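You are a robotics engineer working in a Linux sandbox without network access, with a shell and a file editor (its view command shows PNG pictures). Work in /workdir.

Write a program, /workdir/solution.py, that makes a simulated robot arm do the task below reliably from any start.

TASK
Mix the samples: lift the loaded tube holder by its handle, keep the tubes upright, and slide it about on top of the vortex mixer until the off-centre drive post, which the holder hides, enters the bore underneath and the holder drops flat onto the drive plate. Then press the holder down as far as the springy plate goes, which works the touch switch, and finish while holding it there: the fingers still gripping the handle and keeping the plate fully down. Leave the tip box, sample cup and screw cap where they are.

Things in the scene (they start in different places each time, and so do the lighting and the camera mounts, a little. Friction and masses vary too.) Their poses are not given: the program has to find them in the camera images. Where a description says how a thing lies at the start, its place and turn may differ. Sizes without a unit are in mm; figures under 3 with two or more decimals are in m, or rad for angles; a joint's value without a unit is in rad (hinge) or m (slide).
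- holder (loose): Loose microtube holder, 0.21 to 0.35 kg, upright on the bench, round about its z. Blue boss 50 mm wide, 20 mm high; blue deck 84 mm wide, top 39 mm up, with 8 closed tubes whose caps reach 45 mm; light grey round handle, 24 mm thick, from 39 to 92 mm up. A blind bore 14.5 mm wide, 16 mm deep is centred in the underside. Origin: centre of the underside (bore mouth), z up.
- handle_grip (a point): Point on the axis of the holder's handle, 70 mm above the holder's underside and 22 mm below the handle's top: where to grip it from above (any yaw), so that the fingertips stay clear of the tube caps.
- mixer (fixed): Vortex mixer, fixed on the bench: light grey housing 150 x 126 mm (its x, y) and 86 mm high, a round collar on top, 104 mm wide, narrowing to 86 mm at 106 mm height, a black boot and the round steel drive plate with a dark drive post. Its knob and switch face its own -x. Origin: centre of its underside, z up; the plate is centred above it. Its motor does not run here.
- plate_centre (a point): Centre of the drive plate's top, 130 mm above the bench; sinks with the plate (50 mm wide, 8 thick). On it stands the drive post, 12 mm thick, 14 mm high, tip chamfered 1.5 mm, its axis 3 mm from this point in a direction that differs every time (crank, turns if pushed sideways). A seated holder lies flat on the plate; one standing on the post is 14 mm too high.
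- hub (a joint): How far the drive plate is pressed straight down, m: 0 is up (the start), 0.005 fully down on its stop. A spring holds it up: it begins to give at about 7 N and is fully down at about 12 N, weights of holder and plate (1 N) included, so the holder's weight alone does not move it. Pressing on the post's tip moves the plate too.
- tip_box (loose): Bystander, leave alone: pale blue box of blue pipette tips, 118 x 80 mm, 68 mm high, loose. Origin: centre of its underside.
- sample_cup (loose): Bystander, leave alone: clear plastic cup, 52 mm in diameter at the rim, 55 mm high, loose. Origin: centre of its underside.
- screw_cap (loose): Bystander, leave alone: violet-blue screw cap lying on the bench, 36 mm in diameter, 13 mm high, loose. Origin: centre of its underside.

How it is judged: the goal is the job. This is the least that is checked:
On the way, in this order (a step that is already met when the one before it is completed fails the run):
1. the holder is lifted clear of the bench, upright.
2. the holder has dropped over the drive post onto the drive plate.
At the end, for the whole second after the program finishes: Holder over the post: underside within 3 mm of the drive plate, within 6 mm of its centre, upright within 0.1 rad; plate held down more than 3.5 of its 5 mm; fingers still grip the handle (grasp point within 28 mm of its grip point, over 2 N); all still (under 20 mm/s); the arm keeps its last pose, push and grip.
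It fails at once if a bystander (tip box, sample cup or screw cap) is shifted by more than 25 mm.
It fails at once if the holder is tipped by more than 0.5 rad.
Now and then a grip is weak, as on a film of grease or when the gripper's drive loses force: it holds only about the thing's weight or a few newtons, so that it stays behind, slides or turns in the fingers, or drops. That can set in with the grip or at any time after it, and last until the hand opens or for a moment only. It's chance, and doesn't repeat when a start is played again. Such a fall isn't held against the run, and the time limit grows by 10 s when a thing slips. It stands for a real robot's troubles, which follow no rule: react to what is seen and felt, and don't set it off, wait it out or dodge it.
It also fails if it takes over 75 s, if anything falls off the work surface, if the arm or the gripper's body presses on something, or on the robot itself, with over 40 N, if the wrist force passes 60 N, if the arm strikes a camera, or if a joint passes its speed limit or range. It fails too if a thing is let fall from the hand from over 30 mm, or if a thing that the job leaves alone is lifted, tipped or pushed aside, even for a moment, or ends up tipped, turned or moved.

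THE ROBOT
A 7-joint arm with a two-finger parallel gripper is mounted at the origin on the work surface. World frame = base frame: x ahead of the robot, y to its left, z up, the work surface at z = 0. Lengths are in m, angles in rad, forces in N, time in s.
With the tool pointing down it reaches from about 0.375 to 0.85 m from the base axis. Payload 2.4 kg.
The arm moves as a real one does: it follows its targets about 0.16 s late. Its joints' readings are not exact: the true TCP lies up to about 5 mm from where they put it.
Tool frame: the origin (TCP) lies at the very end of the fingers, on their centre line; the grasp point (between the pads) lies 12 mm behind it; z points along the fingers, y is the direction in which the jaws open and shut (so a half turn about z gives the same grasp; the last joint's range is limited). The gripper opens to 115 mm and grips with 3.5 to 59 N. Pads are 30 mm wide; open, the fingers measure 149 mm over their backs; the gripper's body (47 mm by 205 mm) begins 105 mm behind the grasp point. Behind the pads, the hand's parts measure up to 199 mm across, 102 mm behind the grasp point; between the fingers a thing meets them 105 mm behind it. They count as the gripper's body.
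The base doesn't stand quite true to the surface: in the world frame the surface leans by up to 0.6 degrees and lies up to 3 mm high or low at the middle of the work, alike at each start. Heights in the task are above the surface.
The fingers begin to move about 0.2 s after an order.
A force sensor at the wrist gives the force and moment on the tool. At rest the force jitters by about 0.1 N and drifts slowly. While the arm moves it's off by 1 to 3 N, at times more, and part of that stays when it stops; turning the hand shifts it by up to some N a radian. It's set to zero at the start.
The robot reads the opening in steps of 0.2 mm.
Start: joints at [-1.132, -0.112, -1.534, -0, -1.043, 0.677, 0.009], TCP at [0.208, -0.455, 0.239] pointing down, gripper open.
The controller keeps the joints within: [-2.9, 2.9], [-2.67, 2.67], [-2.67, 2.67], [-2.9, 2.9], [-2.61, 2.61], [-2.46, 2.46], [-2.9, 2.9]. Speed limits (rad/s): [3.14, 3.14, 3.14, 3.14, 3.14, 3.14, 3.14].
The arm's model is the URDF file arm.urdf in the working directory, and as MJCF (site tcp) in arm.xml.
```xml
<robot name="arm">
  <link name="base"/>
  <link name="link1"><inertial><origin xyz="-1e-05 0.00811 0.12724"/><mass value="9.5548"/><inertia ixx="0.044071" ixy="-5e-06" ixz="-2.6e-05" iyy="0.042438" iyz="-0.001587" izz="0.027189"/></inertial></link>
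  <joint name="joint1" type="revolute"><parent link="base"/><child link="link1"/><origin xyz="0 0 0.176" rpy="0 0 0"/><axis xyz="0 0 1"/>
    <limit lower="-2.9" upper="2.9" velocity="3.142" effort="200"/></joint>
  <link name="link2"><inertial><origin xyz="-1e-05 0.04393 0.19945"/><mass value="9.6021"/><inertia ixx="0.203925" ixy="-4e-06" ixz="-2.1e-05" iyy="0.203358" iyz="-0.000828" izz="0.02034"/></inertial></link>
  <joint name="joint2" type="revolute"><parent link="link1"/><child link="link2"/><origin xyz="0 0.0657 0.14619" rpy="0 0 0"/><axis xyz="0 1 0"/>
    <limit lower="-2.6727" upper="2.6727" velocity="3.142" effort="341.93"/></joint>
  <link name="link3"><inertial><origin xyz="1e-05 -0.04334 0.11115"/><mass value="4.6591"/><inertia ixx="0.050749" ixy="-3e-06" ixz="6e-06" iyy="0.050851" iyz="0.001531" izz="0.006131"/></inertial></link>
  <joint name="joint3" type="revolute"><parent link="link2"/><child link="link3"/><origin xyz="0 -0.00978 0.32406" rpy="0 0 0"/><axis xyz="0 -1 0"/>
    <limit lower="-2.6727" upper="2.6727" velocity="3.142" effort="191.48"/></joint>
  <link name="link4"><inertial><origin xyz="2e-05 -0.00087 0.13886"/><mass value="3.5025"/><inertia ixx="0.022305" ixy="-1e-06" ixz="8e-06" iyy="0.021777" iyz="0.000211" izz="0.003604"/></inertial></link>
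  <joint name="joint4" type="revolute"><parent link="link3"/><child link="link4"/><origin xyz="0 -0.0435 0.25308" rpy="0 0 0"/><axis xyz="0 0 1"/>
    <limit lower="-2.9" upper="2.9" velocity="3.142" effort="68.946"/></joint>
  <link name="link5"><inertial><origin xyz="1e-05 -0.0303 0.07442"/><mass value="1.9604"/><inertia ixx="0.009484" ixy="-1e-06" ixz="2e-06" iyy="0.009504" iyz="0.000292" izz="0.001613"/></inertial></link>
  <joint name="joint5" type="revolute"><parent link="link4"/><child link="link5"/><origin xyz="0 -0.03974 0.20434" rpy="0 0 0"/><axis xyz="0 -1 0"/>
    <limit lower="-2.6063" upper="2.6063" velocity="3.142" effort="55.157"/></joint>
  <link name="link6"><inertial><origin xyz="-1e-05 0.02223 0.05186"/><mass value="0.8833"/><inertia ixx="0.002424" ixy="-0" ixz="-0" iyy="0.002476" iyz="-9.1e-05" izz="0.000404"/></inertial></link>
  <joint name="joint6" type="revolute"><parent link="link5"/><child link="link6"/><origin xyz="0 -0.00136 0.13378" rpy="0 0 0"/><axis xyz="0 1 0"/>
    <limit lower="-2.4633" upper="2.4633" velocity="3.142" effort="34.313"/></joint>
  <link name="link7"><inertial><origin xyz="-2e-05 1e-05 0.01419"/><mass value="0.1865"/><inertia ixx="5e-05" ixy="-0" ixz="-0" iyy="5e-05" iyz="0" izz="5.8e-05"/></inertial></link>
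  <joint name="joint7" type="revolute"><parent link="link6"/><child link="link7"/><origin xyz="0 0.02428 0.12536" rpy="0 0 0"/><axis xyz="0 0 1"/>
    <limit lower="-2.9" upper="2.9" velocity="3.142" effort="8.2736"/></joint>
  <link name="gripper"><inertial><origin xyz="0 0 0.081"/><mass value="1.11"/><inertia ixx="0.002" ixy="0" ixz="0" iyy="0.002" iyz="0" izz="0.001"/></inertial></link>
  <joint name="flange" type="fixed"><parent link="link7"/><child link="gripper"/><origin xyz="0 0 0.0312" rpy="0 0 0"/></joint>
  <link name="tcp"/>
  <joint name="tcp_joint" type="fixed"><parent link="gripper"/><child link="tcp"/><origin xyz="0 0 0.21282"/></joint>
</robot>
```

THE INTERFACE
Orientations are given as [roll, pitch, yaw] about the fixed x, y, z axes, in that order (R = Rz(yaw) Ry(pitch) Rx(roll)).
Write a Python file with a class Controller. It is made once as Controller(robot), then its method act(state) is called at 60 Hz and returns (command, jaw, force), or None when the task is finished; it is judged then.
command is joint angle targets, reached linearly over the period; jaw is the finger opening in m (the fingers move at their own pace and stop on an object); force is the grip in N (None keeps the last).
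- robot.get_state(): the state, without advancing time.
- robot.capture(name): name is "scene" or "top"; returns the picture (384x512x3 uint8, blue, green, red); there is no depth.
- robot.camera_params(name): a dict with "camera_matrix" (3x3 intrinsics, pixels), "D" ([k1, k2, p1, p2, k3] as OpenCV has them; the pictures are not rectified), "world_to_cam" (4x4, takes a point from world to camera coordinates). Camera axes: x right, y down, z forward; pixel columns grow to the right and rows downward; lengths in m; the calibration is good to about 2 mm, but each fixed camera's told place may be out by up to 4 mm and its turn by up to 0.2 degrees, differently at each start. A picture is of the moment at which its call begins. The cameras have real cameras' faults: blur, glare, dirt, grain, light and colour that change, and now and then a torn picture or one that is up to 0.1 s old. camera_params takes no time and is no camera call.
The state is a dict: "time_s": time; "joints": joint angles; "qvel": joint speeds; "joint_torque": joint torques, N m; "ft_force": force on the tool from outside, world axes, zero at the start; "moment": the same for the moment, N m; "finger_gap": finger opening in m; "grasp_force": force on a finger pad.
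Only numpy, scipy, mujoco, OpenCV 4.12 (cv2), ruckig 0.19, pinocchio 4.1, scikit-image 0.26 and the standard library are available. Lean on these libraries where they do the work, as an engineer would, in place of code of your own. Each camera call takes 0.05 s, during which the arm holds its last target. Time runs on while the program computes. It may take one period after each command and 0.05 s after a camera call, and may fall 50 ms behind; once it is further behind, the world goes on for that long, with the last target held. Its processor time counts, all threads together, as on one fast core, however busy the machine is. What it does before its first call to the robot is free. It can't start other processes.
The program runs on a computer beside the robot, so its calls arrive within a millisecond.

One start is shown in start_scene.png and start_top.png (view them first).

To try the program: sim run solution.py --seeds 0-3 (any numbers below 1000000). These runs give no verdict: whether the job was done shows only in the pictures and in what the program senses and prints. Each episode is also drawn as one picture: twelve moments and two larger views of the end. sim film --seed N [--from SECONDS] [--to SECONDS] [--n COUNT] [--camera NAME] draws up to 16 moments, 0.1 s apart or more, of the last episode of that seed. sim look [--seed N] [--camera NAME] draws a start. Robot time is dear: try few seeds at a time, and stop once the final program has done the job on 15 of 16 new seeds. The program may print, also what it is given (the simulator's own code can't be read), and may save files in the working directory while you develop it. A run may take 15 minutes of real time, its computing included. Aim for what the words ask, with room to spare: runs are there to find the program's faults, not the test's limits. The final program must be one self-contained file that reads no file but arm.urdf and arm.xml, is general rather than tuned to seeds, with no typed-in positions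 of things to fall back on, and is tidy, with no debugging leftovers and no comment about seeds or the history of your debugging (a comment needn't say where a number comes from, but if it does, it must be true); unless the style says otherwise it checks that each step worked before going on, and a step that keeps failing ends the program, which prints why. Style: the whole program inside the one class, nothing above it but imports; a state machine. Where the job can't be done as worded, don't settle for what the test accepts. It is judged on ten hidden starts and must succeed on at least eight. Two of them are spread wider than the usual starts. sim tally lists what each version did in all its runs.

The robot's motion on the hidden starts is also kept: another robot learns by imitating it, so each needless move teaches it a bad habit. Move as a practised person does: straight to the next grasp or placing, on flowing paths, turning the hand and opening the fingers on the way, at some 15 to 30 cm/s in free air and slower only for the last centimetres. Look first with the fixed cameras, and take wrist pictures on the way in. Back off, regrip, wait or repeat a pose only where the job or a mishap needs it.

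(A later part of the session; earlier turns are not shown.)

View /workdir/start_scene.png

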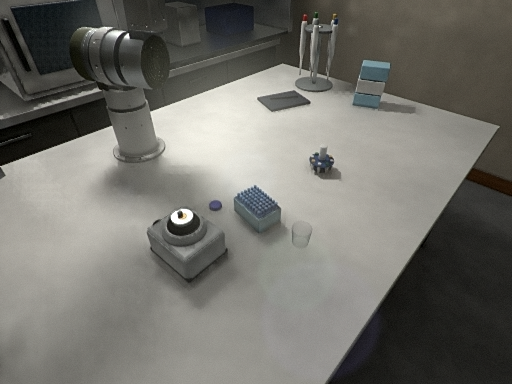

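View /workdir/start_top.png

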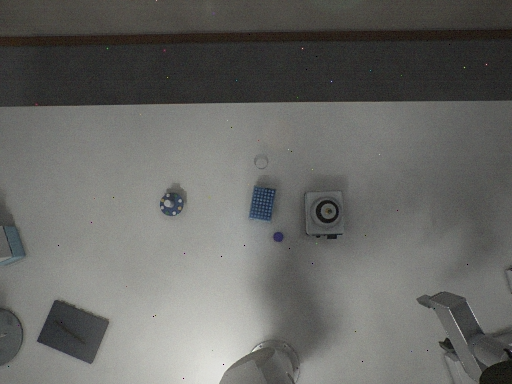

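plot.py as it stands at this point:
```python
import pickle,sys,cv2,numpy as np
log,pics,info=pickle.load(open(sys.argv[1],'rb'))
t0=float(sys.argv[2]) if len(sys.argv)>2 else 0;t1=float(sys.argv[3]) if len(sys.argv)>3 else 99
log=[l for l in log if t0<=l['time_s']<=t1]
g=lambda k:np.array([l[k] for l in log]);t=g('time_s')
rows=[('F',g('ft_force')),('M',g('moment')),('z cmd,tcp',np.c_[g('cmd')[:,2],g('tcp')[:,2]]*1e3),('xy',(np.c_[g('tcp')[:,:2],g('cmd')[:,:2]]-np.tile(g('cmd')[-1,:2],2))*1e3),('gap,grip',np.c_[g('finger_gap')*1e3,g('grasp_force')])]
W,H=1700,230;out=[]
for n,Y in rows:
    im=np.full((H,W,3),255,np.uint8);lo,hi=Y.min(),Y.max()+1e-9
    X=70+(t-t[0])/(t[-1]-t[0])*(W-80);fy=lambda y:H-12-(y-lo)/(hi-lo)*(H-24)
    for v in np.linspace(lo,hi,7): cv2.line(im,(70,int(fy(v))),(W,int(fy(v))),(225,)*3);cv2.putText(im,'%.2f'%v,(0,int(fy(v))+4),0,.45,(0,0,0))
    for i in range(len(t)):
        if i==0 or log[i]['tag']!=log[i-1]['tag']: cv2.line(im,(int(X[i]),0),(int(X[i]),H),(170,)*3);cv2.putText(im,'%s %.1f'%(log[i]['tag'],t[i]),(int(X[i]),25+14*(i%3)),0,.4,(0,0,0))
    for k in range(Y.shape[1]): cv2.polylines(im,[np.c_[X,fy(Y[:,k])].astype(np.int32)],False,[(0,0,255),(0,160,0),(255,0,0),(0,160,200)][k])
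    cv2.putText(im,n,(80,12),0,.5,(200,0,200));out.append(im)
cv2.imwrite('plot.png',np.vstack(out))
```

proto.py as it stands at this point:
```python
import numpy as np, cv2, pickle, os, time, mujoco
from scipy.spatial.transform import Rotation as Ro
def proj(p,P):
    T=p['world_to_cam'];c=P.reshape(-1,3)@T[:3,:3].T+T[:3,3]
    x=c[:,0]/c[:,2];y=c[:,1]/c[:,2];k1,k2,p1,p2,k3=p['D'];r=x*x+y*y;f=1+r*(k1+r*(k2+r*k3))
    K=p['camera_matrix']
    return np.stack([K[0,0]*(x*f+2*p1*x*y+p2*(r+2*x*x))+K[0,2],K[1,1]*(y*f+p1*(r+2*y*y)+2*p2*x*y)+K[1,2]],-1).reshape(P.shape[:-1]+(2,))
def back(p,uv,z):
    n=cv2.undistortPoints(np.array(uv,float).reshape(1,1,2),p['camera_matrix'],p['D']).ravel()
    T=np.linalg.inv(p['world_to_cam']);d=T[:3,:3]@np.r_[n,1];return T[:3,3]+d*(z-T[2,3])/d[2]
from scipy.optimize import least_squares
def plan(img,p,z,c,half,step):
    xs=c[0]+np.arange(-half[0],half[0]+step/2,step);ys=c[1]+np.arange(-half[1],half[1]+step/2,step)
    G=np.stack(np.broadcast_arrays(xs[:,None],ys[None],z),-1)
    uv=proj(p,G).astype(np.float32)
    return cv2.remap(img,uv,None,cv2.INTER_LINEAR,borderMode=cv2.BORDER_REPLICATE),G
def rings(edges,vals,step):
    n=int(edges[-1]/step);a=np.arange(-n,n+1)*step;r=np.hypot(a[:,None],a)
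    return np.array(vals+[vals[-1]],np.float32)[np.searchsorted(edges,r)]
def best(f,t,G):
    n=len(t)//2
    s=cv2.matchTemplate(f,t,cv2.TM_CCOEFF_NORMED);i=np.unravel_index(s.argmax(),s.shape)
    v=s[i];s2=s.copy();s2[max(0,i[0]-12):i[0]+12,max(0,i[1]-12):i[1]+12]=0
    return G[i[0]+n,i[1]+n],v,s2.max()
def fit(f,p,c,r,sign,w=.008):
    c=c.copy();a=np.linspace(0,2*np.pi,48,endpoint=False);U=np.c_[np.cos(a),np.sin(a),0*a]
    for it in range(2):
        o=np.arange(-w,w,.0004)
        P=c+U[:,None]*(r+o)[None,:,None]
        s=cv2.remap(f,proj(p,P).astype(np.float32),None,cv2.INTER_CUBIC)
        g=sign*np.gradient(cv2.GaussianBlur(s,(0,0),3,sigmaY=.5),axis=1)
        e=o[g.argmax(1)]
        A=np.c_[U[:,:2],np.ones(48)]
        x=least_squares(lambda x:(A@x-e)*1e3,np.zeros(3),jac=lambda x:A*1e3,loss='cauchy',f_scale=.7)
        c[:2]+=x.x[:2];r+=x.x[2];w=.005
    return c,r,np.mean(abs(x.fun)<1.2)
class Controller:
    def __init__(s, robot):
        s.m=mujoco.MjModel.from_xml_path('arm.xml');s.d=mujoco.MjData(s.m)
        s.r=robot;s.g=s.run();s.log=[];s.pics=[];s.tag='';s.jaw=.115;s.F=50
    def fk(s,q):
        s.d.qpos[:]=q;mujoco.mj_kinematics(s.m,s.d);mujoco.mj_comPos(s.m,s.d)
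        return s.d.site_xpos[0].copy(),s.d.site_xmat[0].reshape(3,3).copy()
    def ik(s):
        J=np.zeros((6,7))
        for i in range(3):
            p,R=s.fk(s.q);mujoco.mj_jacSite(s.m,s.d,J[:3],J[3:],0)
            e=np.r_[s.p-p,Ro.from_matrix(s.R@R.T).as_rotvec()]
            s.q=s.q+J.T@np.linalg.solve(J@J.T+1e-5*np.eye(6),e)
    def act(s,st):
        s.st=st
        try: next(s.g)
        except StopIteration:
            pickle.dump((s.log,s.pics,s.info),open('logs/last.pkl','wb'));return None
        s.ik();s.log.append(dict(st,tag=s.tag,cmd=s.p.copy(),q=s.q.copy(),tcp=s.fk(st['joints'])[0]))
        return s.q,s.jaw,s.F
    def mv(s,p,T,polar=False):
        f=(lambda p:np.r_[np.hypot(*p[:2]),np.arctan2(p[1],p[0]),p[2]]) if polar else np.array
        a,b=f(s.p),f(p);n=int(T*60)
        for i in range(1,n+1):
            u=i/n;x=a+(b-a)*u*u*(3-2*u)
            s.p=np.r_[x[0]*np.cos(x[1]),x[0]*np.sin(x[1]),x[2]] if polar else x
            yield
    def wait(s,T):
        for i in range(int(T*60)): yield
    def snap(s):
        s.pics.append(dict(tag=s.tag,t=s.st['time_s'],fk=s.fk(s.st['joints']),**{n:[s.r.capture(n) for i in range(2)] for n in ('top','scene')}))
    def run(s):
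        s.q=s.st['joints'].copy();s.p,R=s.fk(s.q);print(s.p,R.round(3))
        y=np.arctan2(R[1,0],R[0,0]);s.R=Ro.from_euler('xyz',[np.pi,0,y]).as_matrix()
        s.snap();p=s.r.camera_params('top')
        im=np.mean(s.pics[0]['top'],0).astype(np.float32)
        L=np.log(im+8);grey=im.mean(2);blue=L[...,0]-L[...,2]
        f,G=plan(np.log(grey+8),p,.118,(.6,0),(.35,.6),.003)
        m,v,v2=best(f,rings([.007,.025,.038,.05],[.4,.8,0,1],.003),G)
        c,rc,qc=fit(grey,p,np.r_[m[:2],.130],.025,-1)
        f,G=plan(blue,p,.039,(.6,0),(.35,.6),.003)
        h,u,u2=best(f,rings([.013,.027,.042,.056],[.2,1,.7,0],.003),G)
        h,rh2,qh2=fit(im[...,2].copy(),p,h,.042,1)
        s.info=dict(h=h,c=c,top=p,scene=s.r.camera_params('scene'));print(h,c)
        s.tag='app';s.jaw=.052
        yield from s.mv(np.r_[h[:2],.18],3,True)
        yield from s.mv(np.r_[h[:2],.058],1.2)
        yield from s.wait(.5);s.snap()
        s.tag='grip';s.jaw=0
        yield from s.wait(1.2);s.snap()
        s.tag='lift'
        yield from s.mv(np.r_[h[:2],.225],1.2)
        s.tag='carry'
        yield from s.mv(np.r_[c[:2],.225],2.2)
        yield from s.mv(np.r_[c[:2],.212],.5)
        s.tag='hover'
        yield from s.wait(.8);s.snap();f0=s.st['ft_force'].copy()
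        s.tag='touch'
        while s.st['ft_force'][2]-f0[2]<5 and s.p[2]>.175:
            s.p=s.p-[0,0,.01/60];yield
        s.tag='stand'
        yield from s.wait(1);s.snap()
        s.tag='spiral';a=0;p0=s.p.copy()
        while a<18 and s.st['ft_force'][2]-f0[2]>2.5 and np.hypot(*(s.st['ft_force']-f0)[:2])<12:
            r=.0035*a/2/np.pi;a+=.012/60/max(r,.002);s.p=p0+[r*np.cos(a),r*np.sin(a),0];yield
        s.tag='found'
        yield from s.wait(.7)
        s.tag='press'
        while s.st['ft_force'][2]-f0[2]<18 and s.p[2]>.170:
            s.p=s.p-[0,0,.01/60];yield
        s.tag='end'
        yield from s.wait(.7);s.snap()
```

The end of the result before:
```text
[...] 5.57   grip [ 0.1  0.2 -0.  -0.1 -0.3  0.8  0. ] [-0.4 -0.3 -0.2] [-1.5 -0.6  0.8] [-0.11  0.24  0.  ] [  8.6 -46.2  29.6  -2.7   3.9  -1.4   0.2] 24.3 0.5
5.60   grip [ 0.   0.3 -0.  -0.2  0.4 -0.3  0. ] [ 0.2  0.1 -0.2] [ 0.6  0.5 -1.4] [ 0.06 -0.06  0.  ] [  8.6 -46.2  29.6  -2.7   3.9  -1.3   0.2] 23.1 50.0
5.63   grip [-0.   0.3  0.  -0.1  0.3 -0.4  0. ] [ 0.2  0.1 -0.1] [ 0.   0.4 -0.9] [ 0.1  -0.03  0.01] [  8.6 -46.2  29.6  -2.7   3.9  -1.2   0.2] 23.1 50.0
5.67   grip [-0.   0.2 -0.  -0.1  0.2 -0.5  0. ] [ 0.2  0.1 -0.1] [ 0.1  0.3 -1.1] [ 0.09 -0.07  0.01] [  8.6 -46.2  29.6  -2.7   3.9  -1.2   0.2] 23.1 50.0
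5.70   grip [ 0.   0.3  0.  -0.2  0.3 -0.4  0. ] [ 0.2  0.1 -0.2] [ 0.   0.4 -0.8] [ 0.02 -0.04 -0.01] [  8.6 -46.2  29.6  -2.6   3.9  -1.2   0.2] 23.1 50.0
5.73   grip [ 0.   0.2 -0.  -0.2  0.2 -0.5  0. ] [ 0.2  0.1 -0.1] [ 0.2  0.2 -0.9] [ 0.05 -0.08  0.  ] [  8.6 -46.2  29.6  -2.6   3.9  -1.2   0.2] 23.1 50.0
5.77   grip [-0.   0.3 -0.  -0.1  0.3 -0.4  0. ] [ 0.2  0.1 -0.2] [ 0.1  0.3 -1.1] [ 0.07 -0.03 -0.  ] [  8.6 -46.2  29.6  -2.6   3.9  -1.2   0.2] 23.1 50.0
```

```bash
cd /workdir; cat > v1.py <<'E'
from collections import deque

import cv2
import mujoco
import numpy as np
from ruckig import InputParameter, Ruckig, Trajectory
from scipy.interpolate import BSpline
from scipy.optimize import least_squares
from scipy.spatial.transform import Rotation


class Controller:
    DT = 1 / 60
    LAG = 10
    UP = np.array([0.0, 0.0, 1.0])
    GRIP_Z = 0.058
    SLIDE_JOINTS = [0, 5]
    STICK = np.array([0.0036, 0.0045])

    def __init__(self, robot):
        cv2.setNumThreads(1)
        self.model = mujoco.MjModel.from_xml_path("arm.xml")
        self.data = mujoco.MjData(self.model)
        self.robot = robot
        self.cams = {n: robot.camera_params(n) for n in ("top", "scene")}
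        self.sensed = robot.get_state()
        self.q = np.array(self.sensed["joints"])
        self.goal, self.turn = self.fk(self.q)
        self.trim = np.zeros(7)
        self.jaw = self.sensed["finger_gap"]
        self.forces = deque(maxlen=60)
        self.state = "look"
        self.steps = self.look()

    def act(self, state):
        self.sensed = state
        self.forces.append(state["ft_force"])
        while self.state:
            try:
                next(self.steps)
                self.ik()
                return self.q + self.trim, self.jaw, 50.0
            except StopIteration as end:
                self.state = end.value
                if self.state:
                    self.steps = getattr(self, self.state)()
        return None

    def snap(self): pass

    def look(self):
        im = np.median([self.robot.capture("top") for _ in range(3)], 0).astype(np.float32)
        self.snap()
        p = self.cams['top']
        L=np.log(im+8);grey=im.mean(2);blue=L[...,0]-L[...,2];red=im[...,2].copy()
        f,G=plan(np.log(grey+8),p,.118,(.6,0),(.35,.6),.003)
        m,v,v2=best(f,rings([.007,.025,.038,.05],[.4,.8,0,1],.003),G)
        self.plate,rc,qc=fit(grey,p,np.r_[m[:2],.130],.025,-1)
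        f,G=plan(blue,p,.039,(.6,0),(.35,.6),.003)
        h,u,u2=best(f,rings([.013,.027,.042,.056],[.2,1,.7,0],.003),G)
        self.holder,rh2,qh2=fit(red,p,h,.042,1)
        a=np.linspace(0,2*np.pi,36,endpoint=False);U=np.c_[np.cos(a),np.sin(a),0*a]
        pts=self.plate+.003*U[:,None]+np.vstack([.004*U[::3],.002*U[::6]])+[0,0,.012]
        dark=cv2.remap(red,proj(p,pts).astype(np.float32),None,cv2.INTER_CUBIC).mean(1)
        off=-(dark-dark.mean())@U
        self.post=self.plate+.003*off/np.linalg.norm(off)+[0,0,.014]
        print(self.holder,self.plate,self.post)
        yield
        return "approach"

    def approach(self):
        cam = np.linalg.inv(self.cams["scene"]["world_to_cam"])[:3, 3]
        view = self.plate - cam
        turn = Rotation.from_euler("xyz", [np.pi, 0, np.arctan2(view[1], view[0])]).as_matrix()
        self.jaw = 0.052
        x, y = self.holder[:2]
        yield from self.travel([[x, y, 0.175], [x, y, self.GRIP_Z]], [0.065], turn)
        return "grasp"

    def grasp(self):
        self.jaw = 0.0
        first = None
        push = np.zeros(3)
        for _ in range(90):
            yield
            s = self.sensed
            if s["grasp_force"] > 20: break
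            if s["grasp_force"] > 0.05:
                first = first or s["finger_gap"]
                push += s["moment"] - rest
            elif first is None:
                rest = s["moment"]
                self.empty = self.force(8)
        axis = self.turn[:, 1]
        side = np.sign(np.cross(self.UP, push) @ axis)
        self.shift = -side * axis * ((first or 0.023) - 0.023) / 2
        print('first', first, push, self.shift)
        yield from self.hold(0.05)
        return "carry"

    def carry(self):
        x, y = (self.post + self.shift)[:2]
        top = self.GRIP_Z + 0.178
        yield from self.travel([[*self.goal[:2], top], [x, y, top], [x, y, top - 0.012]], [0.09, 0.012])
        return "aim"

    def aim(self):
        yield from self.hold(0.3)
        self.snap()
        self.hanging = self.force(6)
        return "lower"

    def load(self):
        return self.force(2) - self.hanging

    def lower(self):
        while self.load()[2] < 3.5:
            if self.tcp()[2] < self.GRIP_Z + .135: return "press"
            self.goal = self.goal - self.UP * self.DT * (0.04 if self.goal[2] > self.GRIP_Z + .153 else 0.015)
            yield
        self.tip_z = self.tcp()[2]
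        print('tip', self.tip_z)
        yield from self.hold(0.25)
        self.snap()
        return "search"

    def search(self):
        J = self.jacobian(self.q, self.GRIP_Z)[:2, self.SLIDE_JOINTS]
        Ji = np.linalg.inv(J)
        q0 = self.sensed["joints"][self.SLIDE_JOINTS]
        bias = -self.STICK * np.sign(self.sensed["joint_torque"][self.SLIDE_JOINTS])
        past = deque([np.zeros(2)] * self.LAG, maxlen=self.LAG)
        a = 0
        while a < 20:
            r = 0.0035 * a / 2 / np.pi
            a += 0.012 * self.DT / max(r, 0.002)
            dq = Ji @ (r * np.array([np.cos(a), np.sin(a)]))
            v = (dq - past[-1]) / self.DT
            now = self.sensed["joints"][self.SLIDE_JOINTS] - q0
            bias += 2.0 * self.DT * (past[0] - now)
            self.dbg = np.r_[J @ now, J @ past[0]]
            past.append(dq)
            self.trim[self.SLIDE_JOINTS] = dq + bias + self.STICK * np.tanh(v / 0.004)
            load = self.load()
            self.goal = self.goal - self.UP * self.DT * np.clip(0.002 * (7.5 - load[2]), -0.004, 0.012)
            if self.tcp()[2] < self.tip_z - 0.005 or load[2] < 3 or np.hypot(*load[:2]) > 8:
                print('found', a, self.dbg, load)
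                self.trim[self.SLIDE_JOINTS] = now + bias
                return "press"
            yield

    def press(self):
        while self.load()[2] < 16 and self.goal[2] > .16:
            self.goal = self.goal - self.UP * self.DT * .015
            yield
        yield from self.hold(.5)
        self.snap()
        print('end', self.tcp(), self.load())

    def force(self, n):
        return np.mean(list(self.forces)[-n:], 0)

    def tcp(self):
        return self.fk(self.sensed["joints"])[0]

    def fk(self, q):
        self.data.qpos[:] = q
        mujoco.mj_kinematics(self.model, self.data)
        return self.data.site_xpos[0].copy(), self.data.site_xmat[0].reshape(3, 3).copy()

    def jacobian(self, q, ahead=0.0):
        pos, turn = self.fk(q)
        mujoco.mj_comPos(self.model, self.data)
        jac = np.zeros((6, 7))
        mujoco.mj_jac(self.model, self.data, jac[:3], jac[3:], pos + ahead * turn[:, 2], self.model.site_bodyid[0])
        return jac

    def ik(self):
        for _ in range(2):
            pos, turn = self.fk(self.q)
            error = np.r_[self.goal - pos, Rotation.from_matrix(self.turn @ turn.T).as_rotvec()]
            jac = self.jacobian(self.q)
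            self.q = self.q + jac.T @ np.linalg.solve(jac @ jac.T + 1e-5 * np.eye(6), error)

    def hold(self, seconds):
        for _ in range(round(seconds / self.DT)):
            yield

    def travel(self, points, radii, turn=None, speed=0.28):
        scale = 0.55
        polar = [np.array([np.hypot(x, y), scale * np.arctan2(y, x), z]) for x, y, z in [self.goal, *points]]
        nodes = [polar[0]]
        for before, corner, after, radius in zip(polar, polar[1:], polar[2:], radii):
            u = np.linspace(0, 1, 30)[:, None]
            a, b = [corner + (p - corner) * min(1.0, radius / max(np.linalg.norm(p - corner), 1e-6)) for p in (before, after)]
            nodes.extend((1 - u) ** 2 * a + 2 * u * (1 - u) * corner + u ** 2 * b)
        nodes.append(polar[-1])
        nodes = np.vstack([np.linspace(a, b, 20, endpoint=False) for a, b in zip(nodes, nodes[1:])] + [nodes[-1]])
        r, angle, z = nodes.T
        path = np.c_[r * np.cos(angle / scale), r * np.sin(angle / scale), z]
        along = np.r_[0, np.cumsum(np.linalg.norm(np.diff(path, axis=0), axis=1))]
        job, timing = InputParameter(1), Trajectory(1)
        job.current_position, job.target_position = [0.0], [along[-1]]
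        job.max_velocity, job.max_acceleration, job.max_jerk = [speed], [0.6], [3.0]
        Ruckig(1).calculate(job, timing)
        start = self.turn
        swing = Rotation.from_matrix((start if turn is None else turn) @ start.T).as_rotvec()
        for t in np.arange(self.DT, timing.duration + self.DT, self.DT):
            s = timing.at_time(min(t, timing.duration))[0][0]
            self.goal = np.array([np.interp(s, along, axis) for axis in path.T])
            u = min(1.0, 1.25 * t / timing.duration)
            self.turn = Rotation.from_rotvec(swing * u * u * (3 - 2 * u)).as_matrix() @ start
            yield
E
(sed -n '3,$p' common.py; sed -n '3,/^if __name/p' vis.py | sed '$d') >> v1.py
cat > tail.py <<'E'

import pickle, os
class Controller(Controller):
    def __init__(s, robot):
        s.log=[];s.pics=[];s.dbg=np.zeros(4)
        super().__init__(robot)
    def snap(s):
        s.pics.append(dict(tag=s.state,t=s.sensed['time_s'],fk=s.fk(s.sensed['joints']),top=[s.robot.capture('top')],scene=[s.robot.capture('scene') for i in range(3)]))
    def act(s,st):
        r=super().act(st)
        s.log.append(dict(st,tag=str(s.state),cmd=s.goal.copy(),q=s.q+s.trim,tcp=s.tcp(),dbg=s.dbg.copy()))
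        if r is None:
            pickle.dump((s.log,s.pics,dict(s.cams,h=s.holder,c=s.plate,post=s.post,shift=s.shift)),open('logs/last.pkl','wb'))
        return r
E
cat v1.py tail.py > dev.py
sed -i "s/('xy',(np.c_\[g('tcp').*,('gap/('xy',g('dbg')*1e3),('gap/" plot.py
for s in 0 1; do sim run dev.py --seeds $s; cp logs/last.pkl logs/a$s.pkl; python3 plot.py logs/a$s.pkl 7; cp plot.png plot$s.png; done
```

View /workdir/plot0.png

View /workdir/plot1.png

```text
seed 0: ran (23.15 s)
  peaks (forces smoothed over 0.04 s; joint_speed as a share of its limit): {'wrist_N': 18.6, 'joint_speed': 0.17}
  printed:
    [0.55090192 0.3620126  0.039     ] [ 0.55984356 -0.21751994  0.13      ] [ 0.55703713 -0.21645978  0.144     ]
    first 0.0366 [-1.7197169   0.81802876  0.02237628] [3.01880287e-03 6.09317891e-03 8.44088818e-19]
    tip 0.19983662842154035
    found 19.13475069268089 [0.01209743 0.00392548 0.01049412 0.0010162 ] [ 0.0914854  -0.19088581  2.97197497]
    end [ 0.57955459 -0.20717975  0.18742403] [ 3.63809557  4.08134487 20.98116124]
seed 0 drawn, picture: /workdir/pics/film_20_0.png
1 run
seed 1: ran (18.02 s)
  peaks (forces smoothed over 0.04 s; joint_speed as a share of its limit): {'wrist_N': 24.01, 'joint_speed': 0.16}
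  printed:
    [ 0.59254917 -0.1466172   0.039     ] [0.50091262 0.19818061 0.13      ] [0.50062351 0.19519458 0.144     ]
    first 0.034587 [-1.09835947  1.60538337 -0.10033327] [4.6713970e-03 3.4267612e-03 7.0183135e-19]
    tip 0.20362325560119326
    found 16.229427693764418 [-0.00822739 -0.00355893 -0.00850992 -0.00261894] [ 0.20166574 -0.81686834  1.34563392]
    end [0.49799007 0.19589107 0.18488252] [-7.78986672 -6.17510741 24.87073717]
seed 1 drawn, picture: /workdir/pics/film_21_1.png
1 run
```

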